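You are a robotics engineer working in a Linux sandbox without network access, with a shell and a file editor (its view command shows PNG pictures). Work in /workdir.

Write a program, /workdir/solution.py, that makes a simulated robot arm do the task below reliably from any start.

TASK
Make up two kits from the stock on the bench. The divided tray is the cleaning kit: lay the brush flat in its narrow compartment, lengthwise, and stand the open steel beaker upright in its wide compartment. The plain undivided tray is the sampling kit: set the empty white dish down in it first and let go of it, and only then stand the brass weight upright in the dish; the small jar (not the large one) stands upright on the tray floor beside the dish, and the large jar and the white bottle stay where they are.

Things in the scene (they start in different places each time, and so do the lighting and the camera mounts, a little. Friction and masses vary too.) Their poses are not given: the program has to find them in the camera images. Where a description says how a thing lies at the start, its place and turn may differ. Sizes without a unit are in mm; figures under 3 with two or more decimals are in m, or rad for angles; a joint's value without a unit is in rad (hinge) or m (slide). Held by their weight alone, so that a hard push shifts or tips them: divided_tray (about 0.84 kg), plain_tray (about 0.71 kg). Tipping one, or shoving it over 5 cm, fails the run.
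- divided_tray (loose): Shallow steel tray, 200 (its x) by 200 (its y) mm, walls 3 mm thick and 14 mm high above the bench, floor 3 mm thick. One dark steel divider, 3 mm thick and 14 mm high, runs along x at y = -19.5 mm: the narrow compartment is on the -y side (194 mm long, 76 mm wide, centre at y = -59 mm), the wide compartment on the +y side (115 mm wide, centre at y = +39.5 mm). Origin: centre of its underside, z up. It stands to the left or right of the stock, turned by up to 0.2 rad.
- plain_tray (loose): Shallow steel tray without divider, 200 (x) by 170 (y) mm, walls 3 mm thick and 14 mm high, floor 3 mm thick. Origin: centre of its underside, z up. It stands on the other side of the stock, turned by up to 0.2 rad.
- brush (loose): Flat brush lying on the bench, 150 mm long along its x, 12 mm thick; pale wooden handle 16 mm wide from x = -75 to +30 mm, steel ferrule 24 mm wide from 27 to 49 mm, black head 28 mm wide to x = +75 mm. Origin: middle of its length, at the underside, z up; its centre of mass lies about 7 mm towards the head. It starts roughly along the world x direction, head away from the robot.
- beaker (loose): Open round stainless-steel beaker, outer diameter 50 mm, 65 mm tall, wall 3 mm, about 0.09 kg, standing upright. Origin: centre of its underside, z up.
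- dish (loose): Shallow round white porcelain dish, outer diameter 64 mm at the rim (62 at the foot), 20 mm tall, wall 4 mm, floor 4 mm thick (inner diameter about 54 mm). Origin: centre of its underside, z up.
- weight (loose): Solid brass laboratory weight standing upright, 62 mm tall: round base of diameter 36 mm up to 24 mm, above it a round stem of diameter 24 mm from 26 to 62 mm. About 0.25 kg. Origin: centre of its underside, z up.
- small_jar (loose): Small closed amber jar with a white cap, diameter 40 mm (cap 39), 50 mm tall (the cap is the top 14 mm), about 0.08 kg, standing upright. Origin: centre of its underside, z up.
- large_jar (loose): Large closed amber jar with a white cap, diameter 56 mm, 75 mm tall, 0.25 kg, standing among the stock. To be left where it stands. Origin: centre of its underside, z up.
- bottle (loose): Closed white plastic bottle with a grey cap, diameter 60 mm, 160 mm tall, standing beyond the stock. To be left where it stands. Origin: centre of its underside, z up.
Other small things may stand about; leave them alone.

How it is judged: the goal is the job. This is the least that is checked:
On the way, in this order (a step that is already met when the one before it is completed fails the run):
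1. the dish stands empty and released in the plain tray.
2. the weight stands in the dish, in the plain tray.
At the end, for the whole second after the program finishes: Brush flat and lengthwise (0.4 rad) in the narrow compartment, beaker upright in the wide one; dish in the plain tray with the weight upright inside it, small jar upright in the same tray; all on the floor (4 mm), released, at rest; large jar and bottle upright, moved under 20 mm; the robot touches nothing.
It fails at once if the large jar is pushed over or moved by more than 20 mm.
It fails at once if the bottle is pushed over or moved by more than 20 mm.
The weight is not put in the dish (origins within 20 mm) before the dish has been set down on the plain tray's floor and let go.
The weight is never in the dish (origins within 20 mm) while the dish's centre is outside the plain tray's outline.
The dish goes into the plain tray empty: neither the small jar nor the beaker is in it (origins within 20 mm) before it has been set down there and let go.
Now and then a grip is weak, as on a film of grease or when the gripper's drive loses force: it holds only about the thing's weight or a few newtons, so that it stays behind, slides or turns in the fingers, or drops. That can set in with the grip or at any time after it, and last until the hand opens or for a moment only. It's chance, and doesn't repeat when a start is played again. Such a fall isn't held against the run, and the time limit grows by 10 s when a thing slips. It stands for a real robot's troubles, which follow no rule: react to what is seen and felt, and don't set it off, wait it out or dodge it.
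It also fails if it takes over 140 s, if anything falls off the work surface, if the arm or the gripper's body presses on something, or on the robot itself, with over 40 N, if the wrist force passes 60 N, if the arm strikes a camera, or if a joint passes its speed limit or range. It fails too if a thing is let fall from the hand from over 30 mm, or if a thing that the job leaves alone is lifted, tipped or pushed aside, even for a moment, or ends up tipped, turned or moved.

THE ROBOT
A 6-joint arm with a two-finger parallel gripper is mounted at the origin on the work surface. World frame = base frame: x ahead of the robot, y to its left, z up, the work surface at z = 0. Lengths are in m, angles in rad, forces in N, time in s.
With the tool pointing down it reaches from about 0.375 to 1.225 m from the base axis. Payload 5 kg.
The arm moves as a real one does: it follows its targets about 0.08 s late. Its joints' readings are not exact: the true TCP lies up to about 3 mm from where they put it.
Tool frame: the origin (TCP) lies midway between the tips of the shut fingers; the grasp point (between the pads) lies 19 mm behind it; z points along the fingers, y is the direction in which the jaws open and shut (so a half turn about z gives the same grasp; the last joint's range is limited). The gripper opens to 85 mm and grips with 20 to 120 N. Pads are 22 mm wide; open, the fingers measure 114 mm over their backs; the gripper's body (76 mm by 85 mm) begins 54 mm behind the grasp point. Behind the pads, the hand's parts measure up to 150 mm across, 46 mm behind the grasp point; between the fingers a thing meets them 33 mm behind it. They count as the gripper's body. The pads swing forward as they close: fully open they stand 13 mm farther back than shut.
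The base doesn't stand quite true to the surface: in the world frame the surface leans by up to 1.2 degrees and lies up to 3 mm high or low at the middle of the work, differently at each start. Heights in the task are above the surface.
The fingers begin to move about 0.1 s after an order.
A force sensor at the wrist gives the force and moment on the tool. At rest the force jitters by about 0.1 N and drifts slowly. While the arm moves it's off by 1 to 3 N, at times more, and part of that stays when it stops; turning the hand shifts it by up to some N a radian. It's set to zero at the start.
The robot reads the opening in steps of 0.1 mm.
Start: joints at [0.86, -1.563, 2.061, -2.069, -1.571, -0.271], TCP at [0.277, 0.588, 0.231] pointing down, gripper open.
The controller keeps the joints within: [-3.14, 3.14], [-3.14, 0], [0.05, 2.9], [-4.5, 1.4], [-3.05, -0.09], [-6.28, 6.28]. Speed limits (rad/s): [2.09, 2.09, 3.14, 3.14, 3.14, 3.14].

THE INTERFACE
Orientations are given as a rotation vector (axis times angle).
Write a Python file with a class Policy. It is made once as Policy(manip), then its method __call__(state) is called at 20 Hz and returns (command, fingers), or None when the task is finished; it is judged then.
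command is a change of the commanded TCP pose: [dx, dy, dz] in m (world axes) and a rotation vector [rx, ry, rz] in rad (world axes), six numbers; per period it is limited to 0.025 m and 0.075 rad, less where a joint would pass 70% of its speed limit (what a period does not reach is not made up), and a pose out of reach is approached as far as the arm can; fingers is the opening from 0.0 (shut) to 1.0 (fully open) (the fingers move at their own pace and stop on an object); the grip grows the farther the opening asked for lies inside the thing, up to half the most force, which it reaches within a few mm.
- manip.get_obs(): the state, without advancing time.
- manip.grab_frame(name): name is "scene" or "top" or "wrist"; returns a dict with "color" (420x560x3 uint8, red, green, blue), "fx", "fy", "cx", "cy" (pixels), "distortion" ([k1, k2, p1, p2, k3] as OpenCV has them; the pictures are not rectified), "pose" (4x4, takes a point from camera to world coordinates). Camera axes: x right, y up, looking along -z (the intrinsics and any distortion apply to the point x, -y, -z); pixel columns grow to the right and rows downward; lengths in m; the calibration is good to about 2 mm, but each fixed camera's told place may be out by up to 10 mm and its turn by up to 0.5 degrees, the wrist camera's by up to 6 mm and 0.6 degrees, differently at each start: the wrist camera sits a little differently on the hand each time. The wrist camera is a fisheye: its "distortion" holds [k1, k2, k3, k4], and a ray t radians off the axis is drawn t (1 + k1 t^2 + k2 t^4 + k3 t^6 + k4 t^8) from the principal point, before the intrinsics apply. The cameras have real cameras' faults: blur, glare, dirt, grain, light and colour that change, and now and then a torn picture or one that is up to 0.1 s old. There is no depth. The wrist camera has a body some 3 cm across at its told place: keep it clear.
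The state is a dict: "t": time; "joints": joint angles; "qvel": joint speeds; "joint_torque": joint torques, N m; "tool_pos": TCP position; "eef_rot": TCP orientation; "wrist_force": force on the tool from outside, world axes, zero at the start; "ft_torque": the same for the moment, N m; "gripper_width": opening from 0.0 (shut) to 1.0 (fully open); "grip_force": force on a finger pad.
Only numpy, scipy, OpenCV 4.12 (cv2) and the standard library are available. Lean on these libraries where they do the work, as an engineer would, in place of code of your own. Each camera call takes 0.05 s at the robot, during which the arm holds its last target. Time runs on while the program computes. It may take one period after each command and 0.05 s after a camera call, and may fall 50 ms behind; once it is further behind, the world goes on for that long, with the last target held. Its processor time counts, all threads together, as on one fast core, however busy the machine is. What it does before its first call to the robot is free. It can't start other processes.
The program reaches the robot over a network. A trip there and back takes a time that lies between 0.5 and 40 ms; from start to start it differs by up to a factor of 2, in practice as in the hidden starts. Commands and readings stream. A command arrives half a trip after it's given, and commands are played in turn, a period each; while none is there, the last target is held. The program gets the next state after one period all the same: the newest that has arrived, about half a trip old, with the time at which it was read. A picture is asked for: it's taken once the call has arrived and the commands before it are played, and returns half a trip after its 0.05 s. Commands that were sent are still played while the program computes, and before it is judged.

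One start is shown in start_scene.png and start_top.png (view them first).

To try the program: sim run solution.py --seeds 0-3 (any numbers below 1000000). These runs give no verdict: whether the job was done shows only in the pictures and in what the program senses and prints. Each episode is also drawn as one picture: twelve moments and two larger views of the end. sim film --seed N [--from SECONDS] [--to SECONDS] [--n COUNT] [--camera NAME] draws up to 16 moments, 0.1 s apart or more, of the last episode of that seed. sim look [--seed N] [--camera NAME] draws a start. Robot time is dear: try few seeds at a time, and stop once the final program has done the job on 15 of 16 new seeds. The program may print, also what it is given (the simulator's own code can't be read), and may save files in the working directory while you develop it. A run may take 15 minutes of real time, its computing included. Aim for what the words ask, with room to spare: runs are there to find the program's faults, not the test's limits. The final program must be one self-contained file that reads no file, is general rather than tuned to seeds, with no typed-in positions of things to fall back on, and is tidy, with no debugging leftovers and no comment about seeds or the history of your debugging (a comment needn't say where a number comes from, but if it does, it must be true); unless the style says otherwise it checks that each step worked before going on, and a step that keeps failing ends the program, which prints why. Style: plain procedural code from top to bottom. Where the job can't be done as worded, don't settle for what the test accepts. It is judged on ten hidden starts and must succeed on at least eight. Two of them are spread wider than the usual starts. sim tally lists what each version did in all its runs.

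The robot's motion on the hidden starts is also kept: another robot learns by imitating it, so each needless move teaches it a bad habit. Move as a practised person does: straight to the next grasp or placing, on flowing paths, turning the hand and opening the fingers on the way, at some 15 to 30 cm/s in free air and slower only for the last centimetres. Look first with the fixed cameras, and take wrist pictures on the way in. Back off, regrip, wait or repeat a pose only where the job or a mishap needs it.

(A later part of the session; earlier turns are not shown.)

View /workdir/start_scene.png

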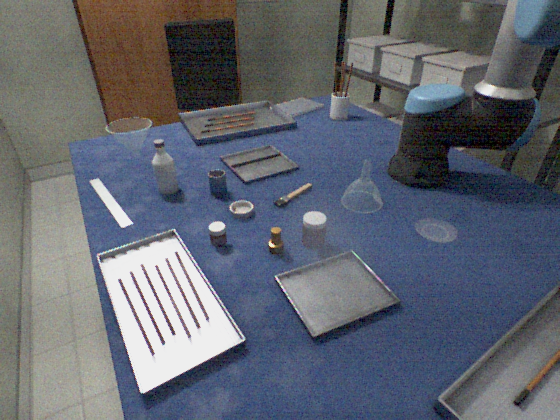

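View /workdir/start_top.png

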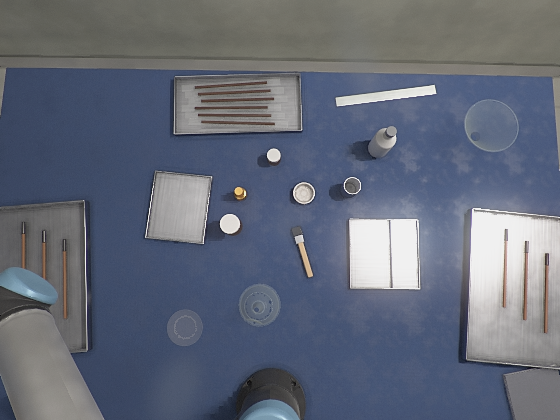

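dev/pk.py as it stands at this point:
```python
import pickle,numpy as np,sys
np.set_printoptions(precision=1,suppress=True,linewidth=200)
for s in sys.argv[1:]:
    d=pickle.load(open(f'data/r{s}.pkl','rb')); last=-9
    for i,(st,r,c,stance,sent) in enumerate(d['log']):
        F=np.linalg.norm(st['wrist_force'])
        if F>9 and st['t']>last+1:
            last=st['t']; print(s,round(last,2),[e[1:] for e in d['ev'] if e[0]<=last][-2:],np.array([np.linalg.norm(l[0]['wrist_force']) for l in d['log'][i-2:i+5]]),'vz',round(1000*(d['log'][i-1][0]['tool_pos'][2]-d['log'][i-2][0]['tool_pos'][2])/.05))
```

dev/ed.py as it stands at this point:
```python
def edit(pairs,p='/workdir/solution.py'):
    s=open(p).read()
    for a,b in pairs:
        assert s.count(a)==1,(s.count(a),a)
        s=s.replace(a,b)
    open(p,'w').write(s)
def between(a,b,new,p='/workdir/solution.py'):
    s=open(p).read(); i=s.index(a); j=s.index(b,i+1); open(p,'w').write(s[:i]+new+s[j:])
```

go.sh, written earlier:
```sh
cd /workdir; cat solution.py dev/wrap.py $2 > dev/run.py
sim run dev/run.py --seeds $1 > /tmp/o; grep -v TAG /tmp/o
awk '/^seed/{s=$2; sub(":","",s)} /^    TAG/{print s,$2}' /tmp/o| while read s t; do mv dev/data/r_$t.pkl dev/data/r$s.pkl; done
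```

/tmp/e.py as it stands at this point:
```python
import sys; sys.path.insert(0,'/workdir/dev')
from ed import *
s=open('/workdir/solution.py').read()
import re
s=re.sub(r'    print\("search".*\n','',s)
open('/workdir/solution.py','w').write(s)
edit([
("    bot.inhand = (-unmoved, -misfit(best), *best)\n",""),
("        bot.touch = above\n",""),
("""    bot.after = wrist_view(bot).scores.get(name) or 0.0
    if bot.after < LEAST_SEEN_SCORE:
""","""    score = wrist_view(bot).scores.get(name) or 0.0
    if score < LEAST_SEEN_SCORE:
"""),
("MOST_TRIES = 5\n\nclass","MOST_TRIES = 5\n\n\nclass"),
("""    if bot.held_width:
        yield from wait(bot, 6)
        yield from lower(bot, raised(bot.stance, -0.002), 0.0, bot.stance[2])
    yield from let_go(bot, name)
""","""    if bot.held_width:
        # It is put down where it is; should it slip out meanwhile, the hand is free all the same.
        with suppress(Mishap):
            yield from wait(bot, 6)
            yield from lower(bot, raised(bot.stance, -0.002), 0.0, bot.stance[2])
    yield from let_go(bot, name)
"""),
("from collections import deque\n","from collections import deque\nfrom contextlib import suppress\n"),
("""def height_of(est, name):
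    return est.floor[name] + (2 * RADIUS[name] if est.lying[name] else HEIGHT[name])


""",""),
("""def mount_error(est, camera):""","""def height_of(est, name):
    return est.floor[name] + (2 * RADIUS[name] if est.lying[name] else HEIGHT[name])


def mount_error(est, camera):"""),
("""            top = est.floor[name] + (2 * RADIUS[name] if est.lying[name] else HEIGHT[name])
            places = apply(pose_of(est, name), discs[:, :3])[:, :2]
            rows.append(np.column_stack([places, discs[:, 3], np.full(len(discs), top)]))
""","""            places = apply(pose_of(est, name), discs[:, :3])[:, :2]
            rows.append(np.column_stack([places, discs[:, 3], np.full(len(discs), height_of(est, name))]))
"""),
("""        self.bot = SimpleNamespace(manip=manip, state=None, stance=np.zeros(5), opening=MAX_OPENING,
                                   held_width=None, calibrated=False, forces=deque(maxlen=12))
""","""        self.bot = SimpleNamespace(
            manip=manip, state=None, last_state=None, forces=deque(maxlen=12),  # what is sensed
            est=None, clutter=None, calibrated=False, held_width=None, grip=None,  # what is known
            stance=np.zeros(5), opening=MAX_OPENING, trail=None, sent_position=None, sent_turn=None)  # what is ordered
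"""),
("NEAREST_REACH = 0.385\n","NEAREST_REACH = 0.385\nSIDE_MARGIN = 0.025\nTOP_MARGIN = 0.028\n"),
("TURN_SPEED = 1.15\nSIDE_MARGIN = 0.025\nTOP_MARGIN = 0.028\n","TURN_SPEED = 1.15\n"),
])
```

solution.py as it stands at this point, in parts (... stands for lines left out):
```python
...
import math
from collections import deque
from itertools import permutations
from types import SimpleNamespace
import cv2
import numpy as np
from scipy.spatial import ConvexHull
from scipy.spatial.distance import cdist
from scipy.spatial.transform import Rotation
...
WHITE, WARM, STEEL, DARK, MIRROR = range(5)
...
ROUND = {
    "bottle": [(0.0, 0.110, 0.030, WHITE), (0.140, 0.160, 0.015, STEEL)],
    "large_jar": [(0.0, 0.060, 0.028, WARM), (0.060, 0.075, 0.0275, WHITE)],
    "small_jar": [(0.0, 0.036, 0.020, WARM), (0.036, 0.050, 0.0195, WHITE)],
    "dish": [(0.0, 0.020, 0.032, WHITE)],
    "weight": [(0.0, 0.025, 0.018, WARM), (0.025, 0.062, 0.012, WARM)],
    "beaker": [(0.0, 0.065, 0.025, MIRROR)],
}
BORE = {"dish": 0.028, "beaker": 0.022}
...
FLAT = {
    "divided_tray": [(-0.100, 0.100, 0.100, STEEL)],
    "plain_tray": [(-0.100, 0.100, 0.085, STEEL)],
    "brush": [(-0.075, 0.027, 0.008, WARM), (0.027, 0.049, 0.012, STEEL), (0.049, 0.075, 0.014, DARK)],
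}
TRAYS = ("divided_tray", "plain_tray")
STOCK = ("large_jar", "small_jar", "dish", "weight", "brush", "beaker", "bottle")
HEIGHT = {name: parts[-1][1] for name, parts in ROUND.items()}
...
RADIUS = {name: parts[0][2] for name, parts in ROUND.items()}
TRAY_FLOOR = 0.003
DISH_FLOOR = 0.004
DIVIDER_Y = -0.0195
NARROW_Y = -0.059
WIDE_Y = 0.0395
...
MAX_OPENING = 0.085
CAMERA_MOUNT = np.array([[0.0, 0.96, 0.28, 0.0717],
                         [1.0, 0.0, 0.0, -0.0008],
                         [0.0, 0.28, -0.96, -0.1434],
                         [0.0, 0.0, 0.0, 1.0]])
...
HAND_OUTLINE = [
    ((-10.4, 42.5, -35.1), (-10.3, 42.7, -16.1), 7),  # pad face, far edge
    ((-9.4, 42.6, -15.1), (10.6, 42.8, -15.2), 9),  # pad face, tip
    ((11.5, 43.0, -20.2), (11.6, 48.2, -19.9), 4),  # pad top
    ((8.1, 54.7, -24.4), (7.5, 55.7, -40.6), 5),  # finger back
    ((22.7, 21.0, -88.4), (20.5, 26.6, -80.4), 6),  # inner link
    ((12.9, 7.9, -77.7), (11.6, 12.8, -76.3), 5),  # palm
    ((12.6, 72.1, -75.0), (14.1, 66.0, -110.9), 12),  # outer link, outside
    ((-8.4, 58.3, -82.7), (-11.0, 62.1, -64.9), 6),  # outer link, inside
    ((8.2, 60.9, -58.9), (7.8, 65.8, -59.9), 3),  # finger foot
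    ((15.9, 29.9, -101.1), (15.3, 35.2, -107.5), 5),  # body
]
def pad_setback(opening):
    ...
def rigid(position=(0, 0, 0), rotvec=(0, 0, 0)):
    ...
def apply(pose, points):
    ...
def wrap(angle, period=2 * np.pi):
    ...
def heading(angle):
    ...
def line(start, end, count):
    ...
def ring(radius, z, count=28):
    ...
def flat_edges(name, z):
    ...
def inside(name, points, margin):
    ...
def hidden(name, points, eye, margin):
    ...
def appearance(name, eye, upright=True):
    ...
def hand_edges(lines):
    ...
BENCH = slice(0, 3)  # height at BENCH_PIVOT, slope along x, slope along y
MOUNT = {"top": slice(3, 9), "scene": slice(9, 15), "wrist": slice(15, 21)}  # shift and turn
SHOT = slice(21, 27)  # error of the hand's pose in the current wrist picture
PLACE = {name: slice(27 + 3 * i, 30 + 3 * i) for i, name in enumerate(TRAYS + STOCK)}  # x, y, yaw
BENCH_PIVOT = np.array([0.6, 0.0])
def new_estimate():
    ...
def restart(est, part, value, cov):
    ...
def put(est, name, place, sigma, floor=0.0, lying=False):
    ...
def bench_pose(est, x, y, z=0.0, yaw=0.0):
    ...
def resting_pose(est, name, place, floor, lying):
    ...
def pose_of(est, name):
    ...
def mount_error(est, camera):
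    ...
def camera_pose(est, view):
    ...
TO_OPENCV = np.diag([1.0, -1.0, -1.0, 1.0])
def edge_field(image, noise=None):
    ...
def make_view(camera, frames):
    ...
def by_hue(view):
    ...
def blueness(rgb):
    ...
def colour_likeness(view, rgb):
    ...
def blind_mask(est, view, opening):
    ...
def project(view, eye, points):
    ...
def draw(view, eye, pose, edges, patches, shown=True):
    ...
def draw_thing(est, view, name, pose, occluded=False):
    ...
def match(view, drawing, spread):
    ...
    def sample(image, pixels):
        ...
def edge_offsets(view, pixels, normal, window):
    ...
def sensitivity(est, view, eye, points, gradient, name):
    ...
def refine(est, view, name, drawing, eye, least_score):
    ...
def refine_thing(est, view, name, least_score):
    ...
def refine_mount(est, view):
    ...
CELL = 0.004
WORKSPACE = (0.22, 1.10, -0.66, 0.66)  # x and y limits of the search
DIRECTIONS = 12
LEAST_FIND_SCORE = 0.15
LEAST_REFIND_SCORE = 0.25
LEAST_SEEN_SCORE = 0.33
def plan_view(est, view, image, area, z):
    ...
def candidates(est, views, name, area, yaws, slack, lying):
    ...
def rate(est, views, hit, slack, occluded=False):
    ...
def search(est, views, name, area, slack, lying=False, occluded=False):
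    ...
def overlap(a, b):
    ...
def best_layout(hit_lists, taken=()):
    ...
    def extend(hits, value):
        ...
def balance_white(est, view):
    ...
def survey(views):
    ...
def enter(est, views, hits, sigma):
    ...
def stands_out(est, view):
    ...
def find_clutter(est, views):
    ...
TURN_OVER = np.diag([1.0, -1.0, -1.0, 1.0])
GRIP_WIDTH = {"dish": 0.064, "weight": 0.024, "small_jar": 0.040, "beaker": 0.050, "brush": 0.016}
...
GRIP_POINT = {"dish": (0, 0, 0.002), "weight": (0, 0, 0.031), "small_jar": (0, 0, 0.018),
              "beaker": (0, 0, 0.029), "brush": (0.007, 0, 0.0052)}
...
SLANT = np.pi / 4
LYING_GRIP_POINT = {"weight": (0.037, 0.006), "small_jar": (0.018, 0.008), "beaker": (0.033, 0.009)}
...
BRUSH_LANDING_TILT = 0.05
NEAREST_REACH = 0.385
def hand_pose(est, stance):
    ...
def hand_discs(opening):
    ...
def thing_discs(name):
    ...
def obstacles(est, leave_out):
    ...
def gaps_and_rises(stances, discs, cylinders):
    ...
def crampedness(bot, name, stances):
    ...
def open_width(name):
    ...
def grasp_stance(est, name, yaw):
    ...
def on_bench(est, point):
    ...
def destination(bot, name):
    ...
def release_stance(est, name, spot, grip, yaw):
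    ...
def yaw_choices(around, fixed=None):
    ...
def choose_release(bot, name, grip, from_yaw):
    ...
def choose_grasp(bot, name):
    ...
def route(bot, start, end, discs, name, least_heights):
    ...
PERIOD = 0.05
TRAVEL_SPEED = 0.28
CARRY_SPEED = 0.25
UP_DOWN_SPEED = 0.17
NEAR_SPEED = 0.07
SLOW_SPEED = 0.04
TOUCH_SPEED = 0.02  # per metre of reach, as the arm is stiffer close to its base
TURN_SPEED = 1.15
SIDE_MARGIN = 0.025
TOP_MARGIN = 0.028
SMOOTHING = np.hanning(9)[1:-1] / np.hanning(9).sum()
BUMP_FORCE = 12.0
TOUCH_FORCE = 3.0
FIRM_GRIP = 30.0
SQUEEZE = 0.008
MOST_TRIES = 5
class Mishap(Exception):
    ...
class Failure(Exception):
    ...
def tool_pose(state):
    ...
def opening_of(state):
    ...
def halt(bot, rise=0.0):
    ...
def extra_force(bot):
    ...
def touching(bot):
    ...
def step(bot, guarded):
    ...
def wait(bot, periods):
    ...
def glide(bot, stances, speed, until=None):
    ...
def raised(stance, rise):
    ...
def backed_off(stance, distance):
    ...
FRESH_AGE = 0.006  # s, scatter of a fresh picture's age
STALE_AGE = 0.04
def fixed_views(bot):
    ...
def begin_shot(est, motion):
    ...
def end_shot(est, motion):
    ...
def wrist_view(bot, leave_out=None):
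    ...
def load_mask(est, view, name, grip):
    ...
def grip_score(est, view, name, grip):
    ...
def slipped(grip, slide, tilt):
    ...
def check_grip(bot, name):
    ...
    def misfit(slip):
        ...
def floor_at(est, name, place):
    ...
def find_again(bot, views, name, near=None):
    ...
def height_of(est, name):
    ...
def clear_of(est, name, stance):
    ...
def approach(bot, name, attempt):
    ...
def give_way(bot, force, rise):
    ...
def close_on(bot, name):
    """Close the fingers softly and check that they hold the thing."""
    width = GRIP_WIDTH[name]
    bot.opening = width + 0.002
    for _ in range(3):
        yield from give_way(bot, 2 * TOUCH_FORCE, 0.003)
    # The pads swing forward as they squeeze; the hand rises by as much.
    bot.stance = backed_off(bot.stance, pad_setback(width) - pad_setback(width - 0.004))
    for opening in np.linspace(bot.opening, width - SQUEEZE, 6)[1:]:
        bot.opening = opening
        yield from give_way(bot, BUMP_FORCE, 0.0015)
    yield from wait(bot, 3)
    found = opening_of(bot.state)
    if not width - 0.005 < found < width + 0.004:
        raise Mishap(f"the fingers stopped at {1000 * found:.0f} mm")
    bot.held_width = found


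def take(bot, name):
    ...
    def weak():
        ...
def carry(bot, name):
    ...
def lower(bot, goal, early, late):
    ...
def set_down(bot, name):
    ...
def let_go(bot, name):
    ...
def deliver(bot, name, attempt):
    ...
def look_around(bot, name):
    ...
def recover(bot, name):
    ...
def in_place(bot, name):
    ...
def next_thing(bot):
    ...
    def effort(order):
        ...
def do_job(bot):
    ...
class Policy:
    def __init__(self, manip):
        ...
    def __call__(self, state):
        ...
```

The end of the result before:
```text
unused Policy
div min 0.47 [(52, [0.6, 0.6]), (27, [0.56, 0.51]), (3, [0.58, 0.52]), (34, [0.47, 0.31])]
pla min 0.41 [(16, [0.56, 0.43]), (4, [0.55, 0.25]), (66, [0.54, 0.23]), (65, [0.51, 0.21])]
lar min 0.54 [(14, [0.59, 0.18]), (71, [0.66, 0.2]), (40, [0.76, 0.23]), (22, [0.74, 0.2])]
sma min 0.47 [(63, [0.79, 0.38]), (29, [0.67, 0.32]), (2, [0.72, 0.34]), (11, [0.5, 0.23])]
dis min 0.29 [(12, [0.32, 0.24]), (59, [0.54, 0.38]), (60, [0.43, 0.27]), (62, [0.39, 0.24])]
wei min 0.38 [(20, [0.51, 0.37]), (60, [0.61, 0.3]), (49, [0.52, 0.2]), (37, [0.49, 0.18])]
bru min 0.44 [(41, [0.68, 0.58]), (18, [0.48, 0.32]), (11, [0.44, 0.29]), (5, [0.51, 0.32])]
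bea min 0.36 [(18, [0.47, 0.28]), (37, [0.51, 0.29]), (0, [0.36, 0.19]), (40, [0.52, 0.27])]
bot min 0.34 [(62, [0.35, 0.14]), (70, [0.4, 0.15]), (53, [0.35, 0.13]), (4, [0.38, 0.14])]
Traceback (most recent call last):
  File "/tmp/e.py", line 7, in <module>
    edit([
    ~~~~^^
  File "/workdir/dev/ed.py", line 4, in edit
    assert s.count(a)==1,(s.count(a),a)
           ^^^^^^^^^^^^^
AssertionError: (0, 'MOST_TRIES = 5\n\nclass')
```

```bash
cd /workdir/dev && grep -n -A4 "^MOST_TRIES" ../solution.py; sed -i '/^("MOST_TRIES/d' /tmp/e.py; python3 /tmp/e.py; awk 'length>120{print FILENAME":"NR": "length}' ../solution.py; bash go.sh 30-33
```

```text
898:MOST_TRIES = 5
899-
900-
901-class Mishap(Exception):
902-    """A step did not work; it is worth looking and trying again."""
seed 30: ran (37.79 s, 0.67 s of it while the program computed)
  peaks (forces smoothed over 0.04 s; joint_speed as a share of its limit): {'wrist_N': 18.38, 'joint_speed': 0.28}
  printed:
    4.9 dish w=60.9 F=65 fz=-0.6
    8.7 done dish {}
    11.7 weight w=21.7 F=59 fz=-0.2
    15.6 done weight {}
    18.0 brush w=13.5 F=59 fz=5.6
    22.5 done brush {}
    24.9 beaker w=47.9 F=62 fz=-1.1
    28.6 done beaker {}
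    31.6 small_jar w=37.0 F=60 fz=-0.9
    36.0 done small_jar {}
    both kits are made up
seed 31: ran (38.36 s, 0.68 s of it while the program computed)
  peaks (forces smoothed over 0.04 s; joint_speed as a share of its limit): {'wrist_N': 20.92, 'joint_speed': 0.35}
  printed:
    5.1 dish w=61.2 F=65 fz=-0.7
    9.0 done dish {}
    11.1 brush w=13.8 F=59 fz=2.5
    15.9 done brush {}
    18.8 small_jar w=37.0 F=60 fz=-0.6
    23.5 done small_jar {}
    26.0 weight w=21.7 F=59 fz=0.1
    29.3 done weight {}
    32.2 beaker w=49.0 F=62 fz=-0.6
    36.5 done beaker {}
    both kits are made up
seed 32: ran (40.18 s, 0.69 s of it while the program computed)
  peaks (forces smoothed over 0.04 s; joint_speed as a share of its limit): {'wrist_N': 17.32, 'joint_speed': 0.3}
  printed:
    4.2 brush w=13.8 F=59 fz=4.9
    9.7 done brush {}
    13.3 beaker w=48.9 F=62 fz=-0.8
    17.8 done beaker {}
    20.3 dish w=61.2 F=64 fz=1.8
    24.8 done dish {}
    27.8 small_jar w=36.8 F=60 fz=-0.5
    31.7 done small_jar {}
    34.5 weight w=21.7 F=59 fz=0.8
    38.4 done weight {}
    both kits are made up
seed 33: ran (37.32 s, 0.64 s of it while the program computed)
  peaks (forces smoothed over 0.04 s; joint_speed as a share of its limit): {'wrist_N': 16.62, 'joint_speed': 0.29}
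  printed:
    5.2 brush w=13.8 F=59 fz=2.5
    8.7 done brush {}
    11.3 dish w=60.6 F=64 fz=1.9
    15.9 done dish {}
    18.7 beaker w=48.3 F=62 fz=-1.2
    22.8 done beaker {}
    25.4 weight w=21.7 F=59 fz=-0.5
    29.8 done weight {}
    32.3 small_jar w=37.0 F=60 fz=-1.0
    35.5 done small_jar {}
    both kits are made up
seed 30 drawn, picture: /workdir/pics/film_121_30.png
seed 31 drawn, picture: /workdir/pics/film_121_31.png
seed 32 drawn, picture: /workdir/pics/film_121_32.png
seed 33 drawn, picture: /workdir/pics/film_121_33.png
4 run
```

```bash
cd /workdir/dev && python3 - <<'EOF'
import pickle,numpy as np
for s in range(30,34):
    d=pickle.load(open(f'data/r{s}.pkl','rb'))
    ev=d['ev']
    out=[]
    for t,f,n in ev:
        if f=='let_go':
            v=[v for v in d['vs'] if v['t']>t][0]
            out.append((n,round(float(v['scores'].get(n) or 0),2)))
    print(s,out)
    out=[]
    for t,f,n in ev:
        if f=='close_on':
            v=[v for v in d['vs'] if v['t']<=t][-2:]
            out.append((n,[round(float(x['scores'].get(n) or 0),2) for x in v]))
    print('  ',out, len(d['vs']))
EOF
python3 pk.py 30 31 32 33
```

View /workdir/pics/film_121_32.png

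```text
30 [('dish', 0.58), ('weight', 0.57), ('brush', 0.62), ('beaker', 0.48), ('small_jar', 0.58)]
   [('dish', [0.58, 0.58]), ('weight', [0.59, 0.56]), ('brush', [0.77, 0.74]), ('beaker', [0.62, 0.53]), ('small_jar', [0.77, 0.7])] 22
31 [('dish', 0.61), ('brush', 0.79), ('small_jar', 0.62), ('weight', 0.58), ('beaker', 0.47)]
   [('dish', [0.75, 0.77]), ('brush', [0.77, 0.8]), ('small_jar', [0.79, 0.75]), ('weight', [0.68, 0.73]), ('beaker', [0.76, 0.74])] 22
32 [('brush', 0.72), ('beaker', 0.58), ('dish', 0.71), ('small_jar', 0.65), ('weight', 0.54)]
   [('brush', [0.74, 0.78]), ('beaker', [0.74, 0.69]), ('dish', [0.7, 0.74]), ('small_jar', [0.81, 0.74]), ('weight', [0.66, 0.66])] 22
33 [('brush', 0.71), ('dish', 0.44), ('beaker', 0.51), ('weight', 0.33), ('small_jar', 0.4)]
   [('brush', [0.75, 0.77]), ('dish', [0.72, 0.69]), ('beaker', [0.69, 0.78]), ('weight', [0.65, 0.66]), ('small_jar', [0.72, 0.69])] 22
30 4.68 [('approach', 'dish'), ('close_on', 'dish')] [ 0.5  0.3 10.4 13.2  1.9  1.   0.6] vz 0
30 8.19 [('set_down', 'dish'), ('let_go', 'dish')] [ 0.5  0.5 16.5 22.3  0.9  0.5  0.4] vz -14
30 14.99 [('set_down', 'weight'), ('let_go', 'weight')] [ 1.7  1.8 16.2 21.3  0.8  0.5  0.1] vz -12
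30 27.98 [('set_down', 'beaker'), ('let_go', 'beaker')] [ 1.1  8.  14.7  1.5  0.4  0.3  0.3] vz -11
30 35.32 [('set_down', 'small_jar'), ('let_go', 'small_jar')] [ 1.2  1.3 16.7 21.2  0.8  0.5  0.6] vz -11
31 4.94 [('approach', 'dish'), ('close_on', 'dish')] [ 0.7  5.4 17.  15.1  1.4  1.1  0.7] vz 0
31 8.45 [('set_down', 'dish'), ('let_go', 'dish')] [ 1.1  0.9 13.9 18.7  0.8  0.5  0.3] vz -13
31 22.94 [('set_down', 'small_jar'), ('let_go', 'small_jar')] [ 0.9  7.  13.8  0.9  0.6  0.5  0.3] vz -11
31 28.64 [('set_down', 'weight'), ('let_go', 'weight')] [ 2.1  1.9 15.  18.3  1.5  0.4  0.6] vz -12
31 35.83 [('set_down', 'beaker'), ('let_go', 'beaker')] [ 1.1  1.2 12.6 17.3  1.3  0.4  0.4] vz -14
32 17.08 [('set_down', 'beaker'), ('let_go', 'beaker')] [ 1.   1.1 14.  14.6  1.1  0.4  0.3] vz -11
32 20.14 [('approach', 'dish'), ('close_on', 'dish')] [ 5.3  8.7 10.1  3.3  2.   1.8  1.6] vz 10
32 24.25 [('set_down', 'dish'), ('let_go', 'dish')] [ 0.8  0.3 16.5 17.7  0.6  0.5  0.2] vz -13
32 31.01 [('set_down', 'small_jar'), ('let_go', 'small_jar')] [ 0.8  1.  13.9 13.3  1.3  0.6  0.4] vz -16
32 37.77 [('set_down', 'weight'), ('let_go', 'weight')] [2.8 8.5 9.5 2.2 0.3 0.2 0.3] vz -13
33 11.15 [('approach', 'dish'), ('close_on', 'dish')] [ 0.4  8.7 10.8  4.3  2.2  1.9  1. ] vz 7
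33 15.4 [('set_down', 'dish'), ('let_go', 'dish')] [ 0.5  0.5 15.8 16.   0.7  0.   0.5] vz -12
33 22.07 [('set_down', 'beaker'), ('let_go', 'beaker')] [ 0.9  1.  16.1 14.5  1.5  0.2  0.3] vz -13
33 29.13 [('set_down', 'weight'), ('let_go', 'weight')] [ 2.6  2.6 10.7  9.4  2.2  0.2  0.2] vz -12
33 34.85 [('set_down', 'small_jar'), ('let_go', 'small_jar')] [ 0.5  0.8 13.9 12.6  0.8  0.4  0.2] vz -14
```

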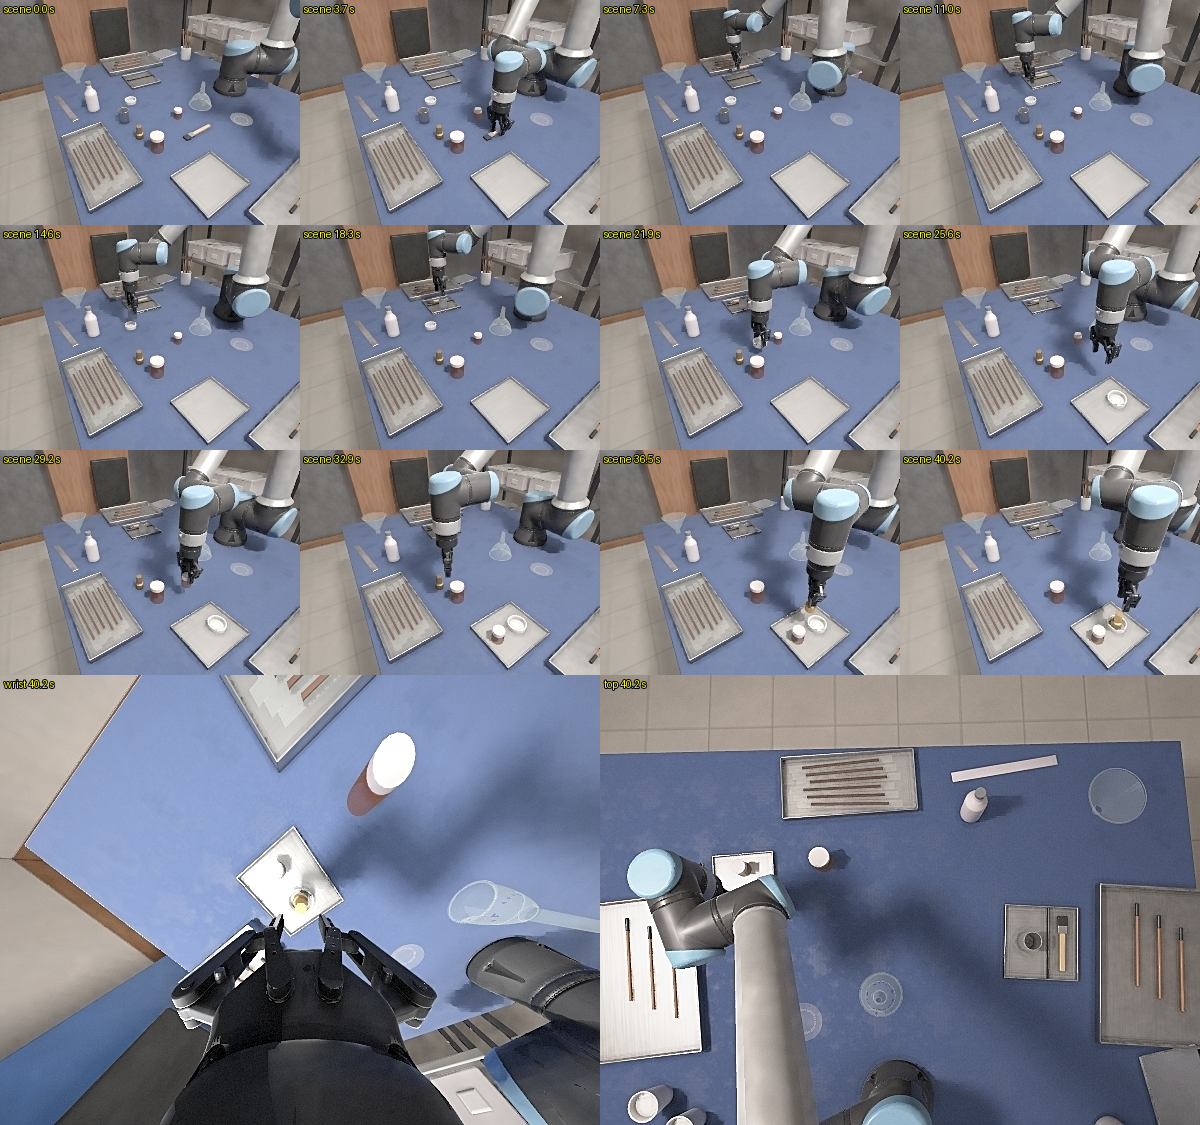

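```bash
cd /workdir/dev && python3 - <<'EOF'
from ed import *
edit([("if not width - 0.005 < found","if not width - 0.006 < found"),
("""    if score < LEAST_SEEN_SCORE:
        # Steel""","""    if score < (0.7 if felt_right else 1.0) * LEAST_SEEN_SCORE:
        # Steel"""),
])
EOF
cat inj.py; bash go.sh 34-35 dev/inj.py
```

```text

import random as _r
_J=dict(names=_r.Random(_tm.time()).sample(['dish','weight','small_jar','beaker','brush'],2),left=0,at=None)
def INJECT(s,st,r):
    if _EV and _EV[-1][1]=='carry' and _EV[-1][2] in _J['names']:
        if _J['at'] is None: _J['at']=_EV[-1][0]+_r.Random(_tm.time()).uniform(0.0,0.9)
        if st['t']>=_J['at']:
            _J['names'].remove(_EV[-1][2]); _J['at']=None; _J['left']=3; print(f"{st['t']:.1f} INJECT drop",_EV[-1][2],np.round(st['tool_pos'],3))
    if _J['left']>0:
        _J['left']-=1; return r[0],min(1,r[1]+0.16)
    return r
seed 34: ran (45.54 s, 0.92 s of it while the program computed)
  peaks (forces smoothed over 0.04 s; joint_speed as a share of its limit): {'wrist_N': 24.96, 'joint_speed': 0.27}
  printed:
    4.6 brush w=13.8 F=59 fz=3.0
    brush: the grip is weak, taking it afresh
    5.7 brush w=13.8 F=59 fz=5.4
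    6.7 INJECT drop brush [0.55  0.195 0.06 ]
    brush: it slipped out of the fingers
    11.8 dish w=60.1 F=64 fz=1.9
    16.0 done dish {}
    19.1 beaker w=47.6 F=62 fz=-1.0
    23.0 done beaker {}
    26.1 weight w=21.5 F=59 fz=0.1
    30.6 done weight {}
    33.8 small_jar w=36.8 F=60 fz=-1.1
    34.8 INJECT drop small_jar [ 0.541 -0.087  0.075]
    small_jar: it slipped out of the fingers
    40.0 small_jar w=36.8 F=60 fz=-0.6
    43.7 done small_jar {}
    both kits are made up
seed 35: ran (74.38 s, 2.1 s of it while the program computed)
  peaks (forces smoothed over 0.04 s; joint_speed as a share of its limit): {'wrist_N': 23.02, 'joint_speed': 0.38}
  printed:
    4.9 beaker w=48.5 F=62 fz=-0.5
    5.6 INJECT drop beaker [0.581 0.099 0.093]
    beaker: it slipped out of the fingers
    10.8 beaker w=47.6 F=62 fz=-0.8
    15.2 done beaker {}
    17.8 dish w=60.4 F=64 fz=1.0
    22.0 done dish {}
    24.4 small_jar w=36.8 F=60 fz=-0.8
    27.7 done small_jar {}
    30.6 weight w=21.7 F=59 fz=0.5
    34.4 done weight {}
    38.1 brush w=13.5 F=59 fz=3.1
    39.3 INJECT drop brush [ 0.457 -0.269  0.063]
    brush: it slipped out of the fingers
    brush: it is not where it was seen
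    brush: the fingers stopped at 8 mm
    57.8 brush w=13.7 F=58 fz=3.7
    64.5 done brush {}
    beaker: the fingers stopped at 42 mm
    both kits are made up
seed 34 drawn, picture: /workdir/pics/film_123_34.png
seed 35 drawn, picture: /workdir/pics/film_123_35.png
2 run
```

View /workdir/pics/film_123_34.png

View /workdir/pics/film_123_35.png

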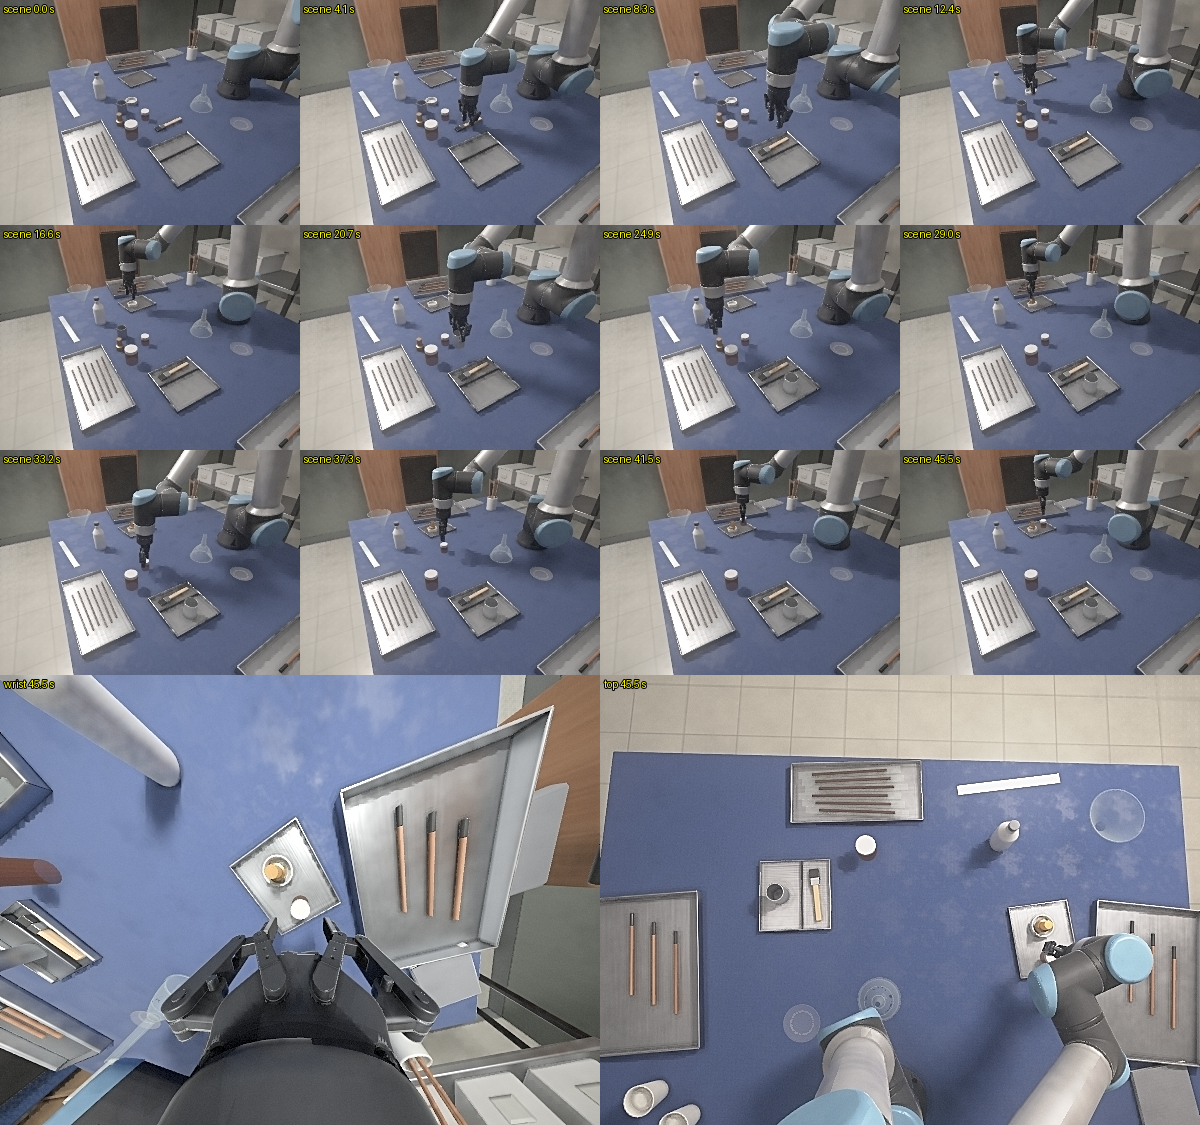

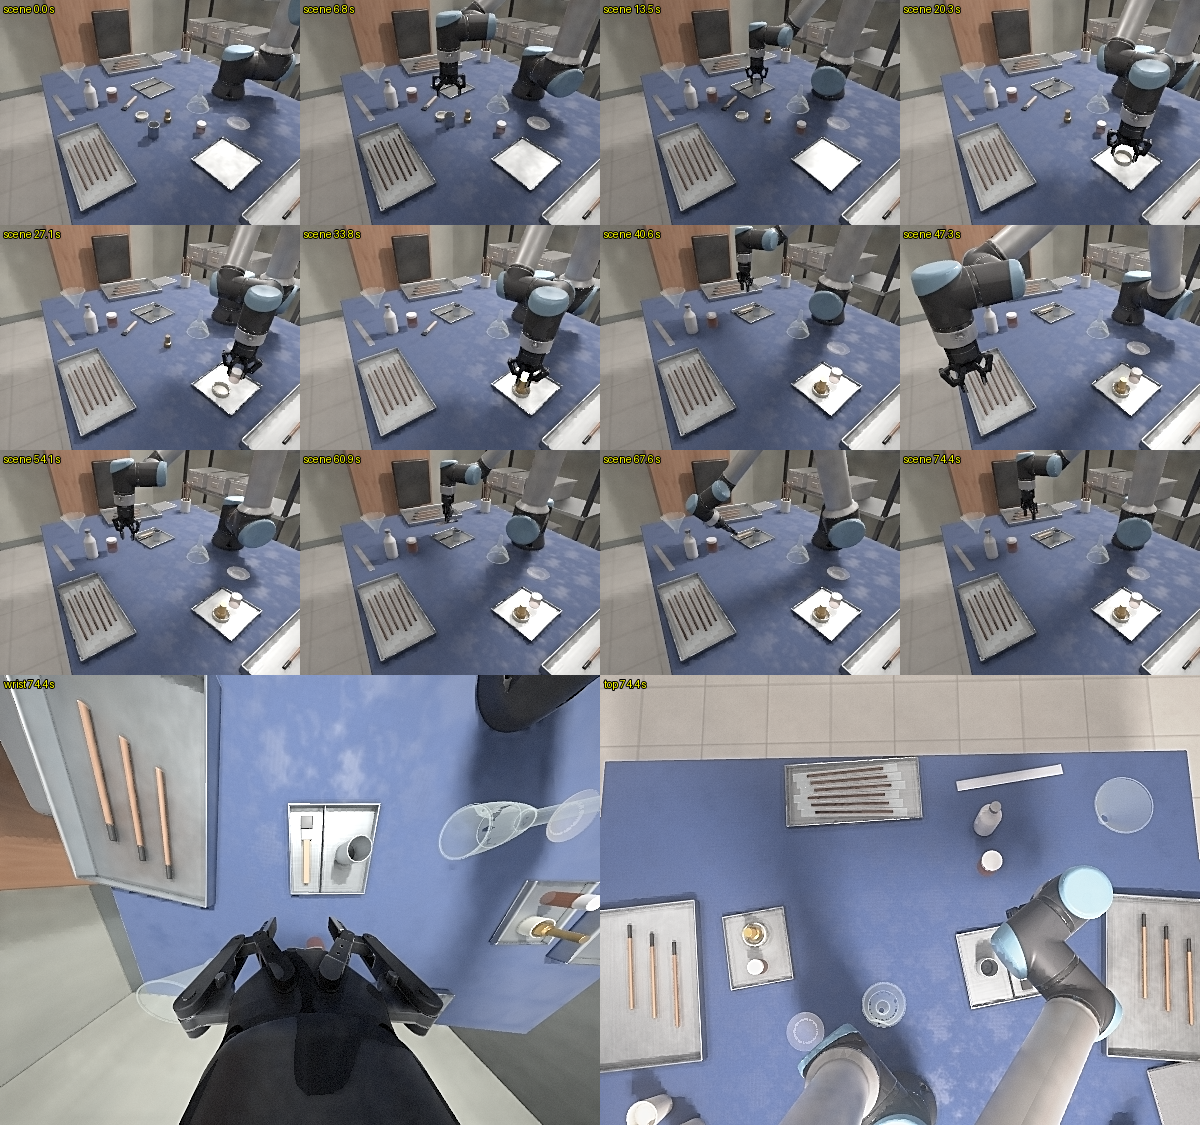

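```bash
cd /workdir/dev && cat t7.py; cat vw.py | head -40; python3 - <<'EOF'
import pickle,numpy as np
d=pickle.load(open('data/r35.pkl','rb'))
print([(round(t,1),f,n) for t,f,n in d['ev'] if t>37])
print([(n,round(t,1)) for n,t,f in d['frames'] if t>37])
import sys; sys.path.insert(0,'..'); import solution as S
for v in d['vs']:
    if v['t']>37: print(round(v['t'],1),{k:(None if x is None else round(float(x),2)) for k,x in v['scores'].items()},np.round(v['est']['x'][S.PLACE['brush']],3),np.round(v['est']['x'][S.PLACE['beaker']],3),v['est']['lying']['beaker'])
EOF
```

```text
from t6 import *
from types import SimpleNamespace as N
from m import mont
ims=[]
for a in sys.argv[1:]:
    s,t0=a.split(':'); est,views,p,name=load(s,t0); print(a)
    V.find_again(N(est=est,clutter=np.zeros((0,4))),views,name,p)
    ims.append(overlay(est,views[2],2.5,(120,300,180,380),V))
cv2.imwrite('a.png',mont(ims,4))
import sys;sys.path.insert(0,'..')
import pickle,numpy as np,cv2
import solution as V
from m import mont
from t1 import overlay
np.set_printoptions(precision=1,suppress=True,linewidth=200)
d=pickle.load(open(f'data/r{sys.argv[1]}.pkl','rb'));a,b=map(float,sys.argv[2:4])
fr=[f for f in d['frames'] if f[0]=='wrist']; ims=[]
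for (n,t,f),vs in zip(fr,d['vs']):
    if not a<=t<=b: continue
    est=V.new_estimate(); est.x=vs['est']['x']; est.floor=dict(vs['est']['floor']); est.lying=vs['est']['lying']
    v=V.make_view('wrist',[f]); 
    print(f'{t:.2f}','mount',est.x[V.MOUNT['wrist']]*1000,'shot',est.x[V.SHOT][:3]*1000,'bench',est.x[:3]*1000,{k[:3]:(s and round(float(s),2),round(1000*np.linalg.norm((est.x-vs['pre'])[V.PLACE[k]][:2]),1)) for k,s in vs['scores'].items()}.__repr__().replace('np.float64',''))
    z=2.01;c=(130,310,160,400)
    if vs['grip'] is not None: del est.floor[vs['args'][0]]
    im=overlay(est,v,z,c,V).copy()
    if vs['grip'] is not None:
        eye,pose=V.CAMERA_MOUNT@V.mount_error(est,'wrist'),V.TURN_OVER@vs['grip']
        v.blind=V.blind_mask(est,v,vs['opening'])
        dr=V.draw(v,eye,pose,*V.appearance(vs['args'][0],V.apply(np.linalg.inv(pose),eye[:3,3])))
        for p in dr.pixels: cv2.circle(im,tuple(np.rint((p+.5)*z-.5-[int(c[2]*z),int(c[0]*z)]).astype(int)),1,(0,255,0),-1)
    cv2.putText(im,f'{t:.1f}',(5,20),0,.6,(0,255,255),2); ims.append(im)
cv2.imwrite('a.png',mont(ims,4))
[(37.6, 'close_on', 'brush'), (38.4, 'carry', 'brush'), (39.6, 'set_down', 'brush'), (39.7, 'recover', 'brush'), (39.7, 'let_go', 'brush'), (40.7, 'deliver', 'brush'), (40.7, 'approach', 'brush'), (42.2, 'recover', 'brush'), (42.2, 'let_go', 'brush'), (43.4, 'deliver', 'brush'), (43.4, 'approach', 'brush'), (49.4, 'close_on', 'brush'), (49.9, 'recover', 'brush'), (49.9, 'let_go', 'brush'), (51.2, 'deliver', 'brush'), (51.2, 'approach', 'brush'), (57.2, 'close_on', 'brush'), (58.0, 'carry', 'brush'), (61.2, 'set_down', 'brush'), (64.0, 'let_go', 'brush'), (64.5, 'deliver', 'beaker'), (64.5, 'approach', 'beaker'), (69.2, 'close_on', 'beaker'), (69.7, 'recover', 'beaker'), (69.7, 'let_go', 'beaker')]
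[('wrist', 37.3), ('wrist', 39.6), ('top', 40.7), ('top', 40.7), ('top', 40.7), ('scene', 40.7), ('scene', 40.7), ('scene', 40.7), ('wrist', 40.7), ('wrist', 41.9), ('wrist', 42.0), ('wrist', 42.1), ('wrist', 42.2), ('top', 43.4), ('top', 43.4), ('top', 43.4), ('scene', 43.4), ('scene', 43.4), ('scene', 43.4), ('wrist', 43.4), ('wrist', 47.7), ('wrist', 47.9), ('top', 51.2), ('top', 51.2), ('top', 51.2), ('scene', 51.2), ('scene', 51.2), ('scene', 51.2), ('wrist', 51.2), ('wrist', 55.2), ('wrist', 55.3), ('wrist', 55.4), ('wrist', 55.5), ('wrist', 55.7), ('wrist', 61.2), ('wrist', 64.5), ('wrist', 66.0), ('wrist', 66.1), ('wrist', 66.2), ('wrist', 66.4), ('wrist', 67.7), ('top', 71.9), ('top', 71.9), ('top', 71.9), ('scene', 71.9), ('scene', 71.9), ('scene', 71.9), ('wrist', 71.9), ('top', 72.9), ('scene', 72.9)]
37.3 {'brush': 0.71, 'large_jar': 0.68} [ 0.567 -0.174  0.648] [ 0.359 -0.234  0.956] False
39.6 {'divided_tray': 0.68, 'beaker': 0.33, 'large_jar': 0.69} [ 0.567 -0.174  0.647] [ 0.359 -0.234  0.956] False
40.7 {'divided_tray': 0.59, 'beaker': 0.14, 'large_jar': 0.75} [ 0.567 -0.174  0.648] [ 0.36  -0.234  0.956] False
41.9 {'beaker': 0.46, 'brush': 0.14, 'divided_tray': 0.6, 'large_jar': 0.73} [ 0.397 -0.31   0.151] [ 0.447 -0.332  0.175] True
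42.0 {'beaker': 0.44, 'brush': 0.13, 'divided_tray': None, 'large_jar': 0.75} [ 0.397 -0.31   0.151] [ 0.447 -0.331  0.173] True
42.1 {'beaker': 0.46, 'brush': 0.17, 'divided_tray': None, 'large_jar': 0.73} [ 0.397 -0.31   0.151] [ 0.447 -0.331  0.173] True
42.2 {'beaker': 0.47, 'brush': 0.21, 'divided_tray': None, 'large_jar': 0.7} [ 0.397 -0.311  0.151] [ 0.448 -0.33   0.173] True
43.4 {'beaker': 0.53, 'divided_tray': 0.46, 'large_jar': 0.76} [ 0.397 -0.311  0.15 ] [ 0.45  -0.333  0.173] True
47.7 {'brush': 0.38} [0.915 0.228 1.657] [ 0.45  -0.333  0.173] True
47.9 {'brush': 0.43} [0.915 0.229 1.657] [ 0.45  -0.333  0.173] True
51.2 {} [0.915 0.229 1.657] [ 0.45  -0.333  0.173] True
55.2 {'beaker': 0.43, 'brush': 0.13, 'divided_tray': None, 'large_jar': 0.7} [ 0.4   -0.312  0.188] [ 0.45  -0.333  0.171] True
55.3 {'beaker': 0.49, 'brush': 0.16, 'divided_tray': None, 'large_jar': 0.7} [ 0.4   -0.312  0.189] [ 0.449 -0.332  0.172] True
55.4 {'beaker': 0.47, 'brush': 0.19, 'divided_tray': None, 'large_jar': 0.74} [ 0.4   -0.312  0.189] [ 0.449 -0.332  0.171] True
55.5 {'beaker': 0.43, 'brush': 0.21, 'divided_tray': None, 'large_jar': 0.72} [ 0.4   -0.312  0.189] [ 0.449 -0.331  0.171] True
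55.7 {'beaker': 0.44, 'brush': 0.27, 'divided_tray': None, 'large_jar': 0.72} [ 0.4   -0.312  0.189] [ 0.449 -0.331  0.17 ] True
61.2 {'divided_tray': 0.75, 'beaker': None} [ 0.4   -0.312  0.189] [ 0.449 -0.331  0.17 ] True
64.5 {'brush': 0.71, 'divided_tray': 0.66, 'beaker': None} [ 0.377 -0.33  -2.962] [ 0.449 -0.331  0.17 ] True
66.0 {'beaker': 0.32, 'large_jar': None, 'brush': 0.02, 'divided_tray': 0.42} [ 0.377 -0.33  -2.962] [ 0.449 -0.331  0.17 ] True
66.1 {'beaker': 0.3, 'large_jar': None, 'brush': 0.06, 'divided_tray': 0.42} [ 0.377 -0.33  -2.962] [ 0.449 -0.331  0.17 ] True
66.2 {'beaker': 0.3, 'large_jar': None, 'brush': 0.04, 'divided_tray': 0.42} [ 0.377 -0.33  -2.962] [ 0.449 -0.331  0.17 ] True
66.4 {'beaker': 0.3, 'large_jar': None, 'brush': 0.05, 'divided_tray': 0.42} [ 0.377 -0.33  -2.962] [ 0.449 -0.331  0.17 ] True
67.7 {'beaker': 0.33, 'large_jar': None, 'brush': 0.09, 'divided_tray': 0.36} [ 0.377 -0.33  -2.963] [ 0.449 -0.331  0.171] True
71.9 {'brush': 0.03, 'divided_tray': 0.65, 'large_jar': None} [ 0.377 -0.33  -2.963] [ 0.449 -0.331  0.171] True
```

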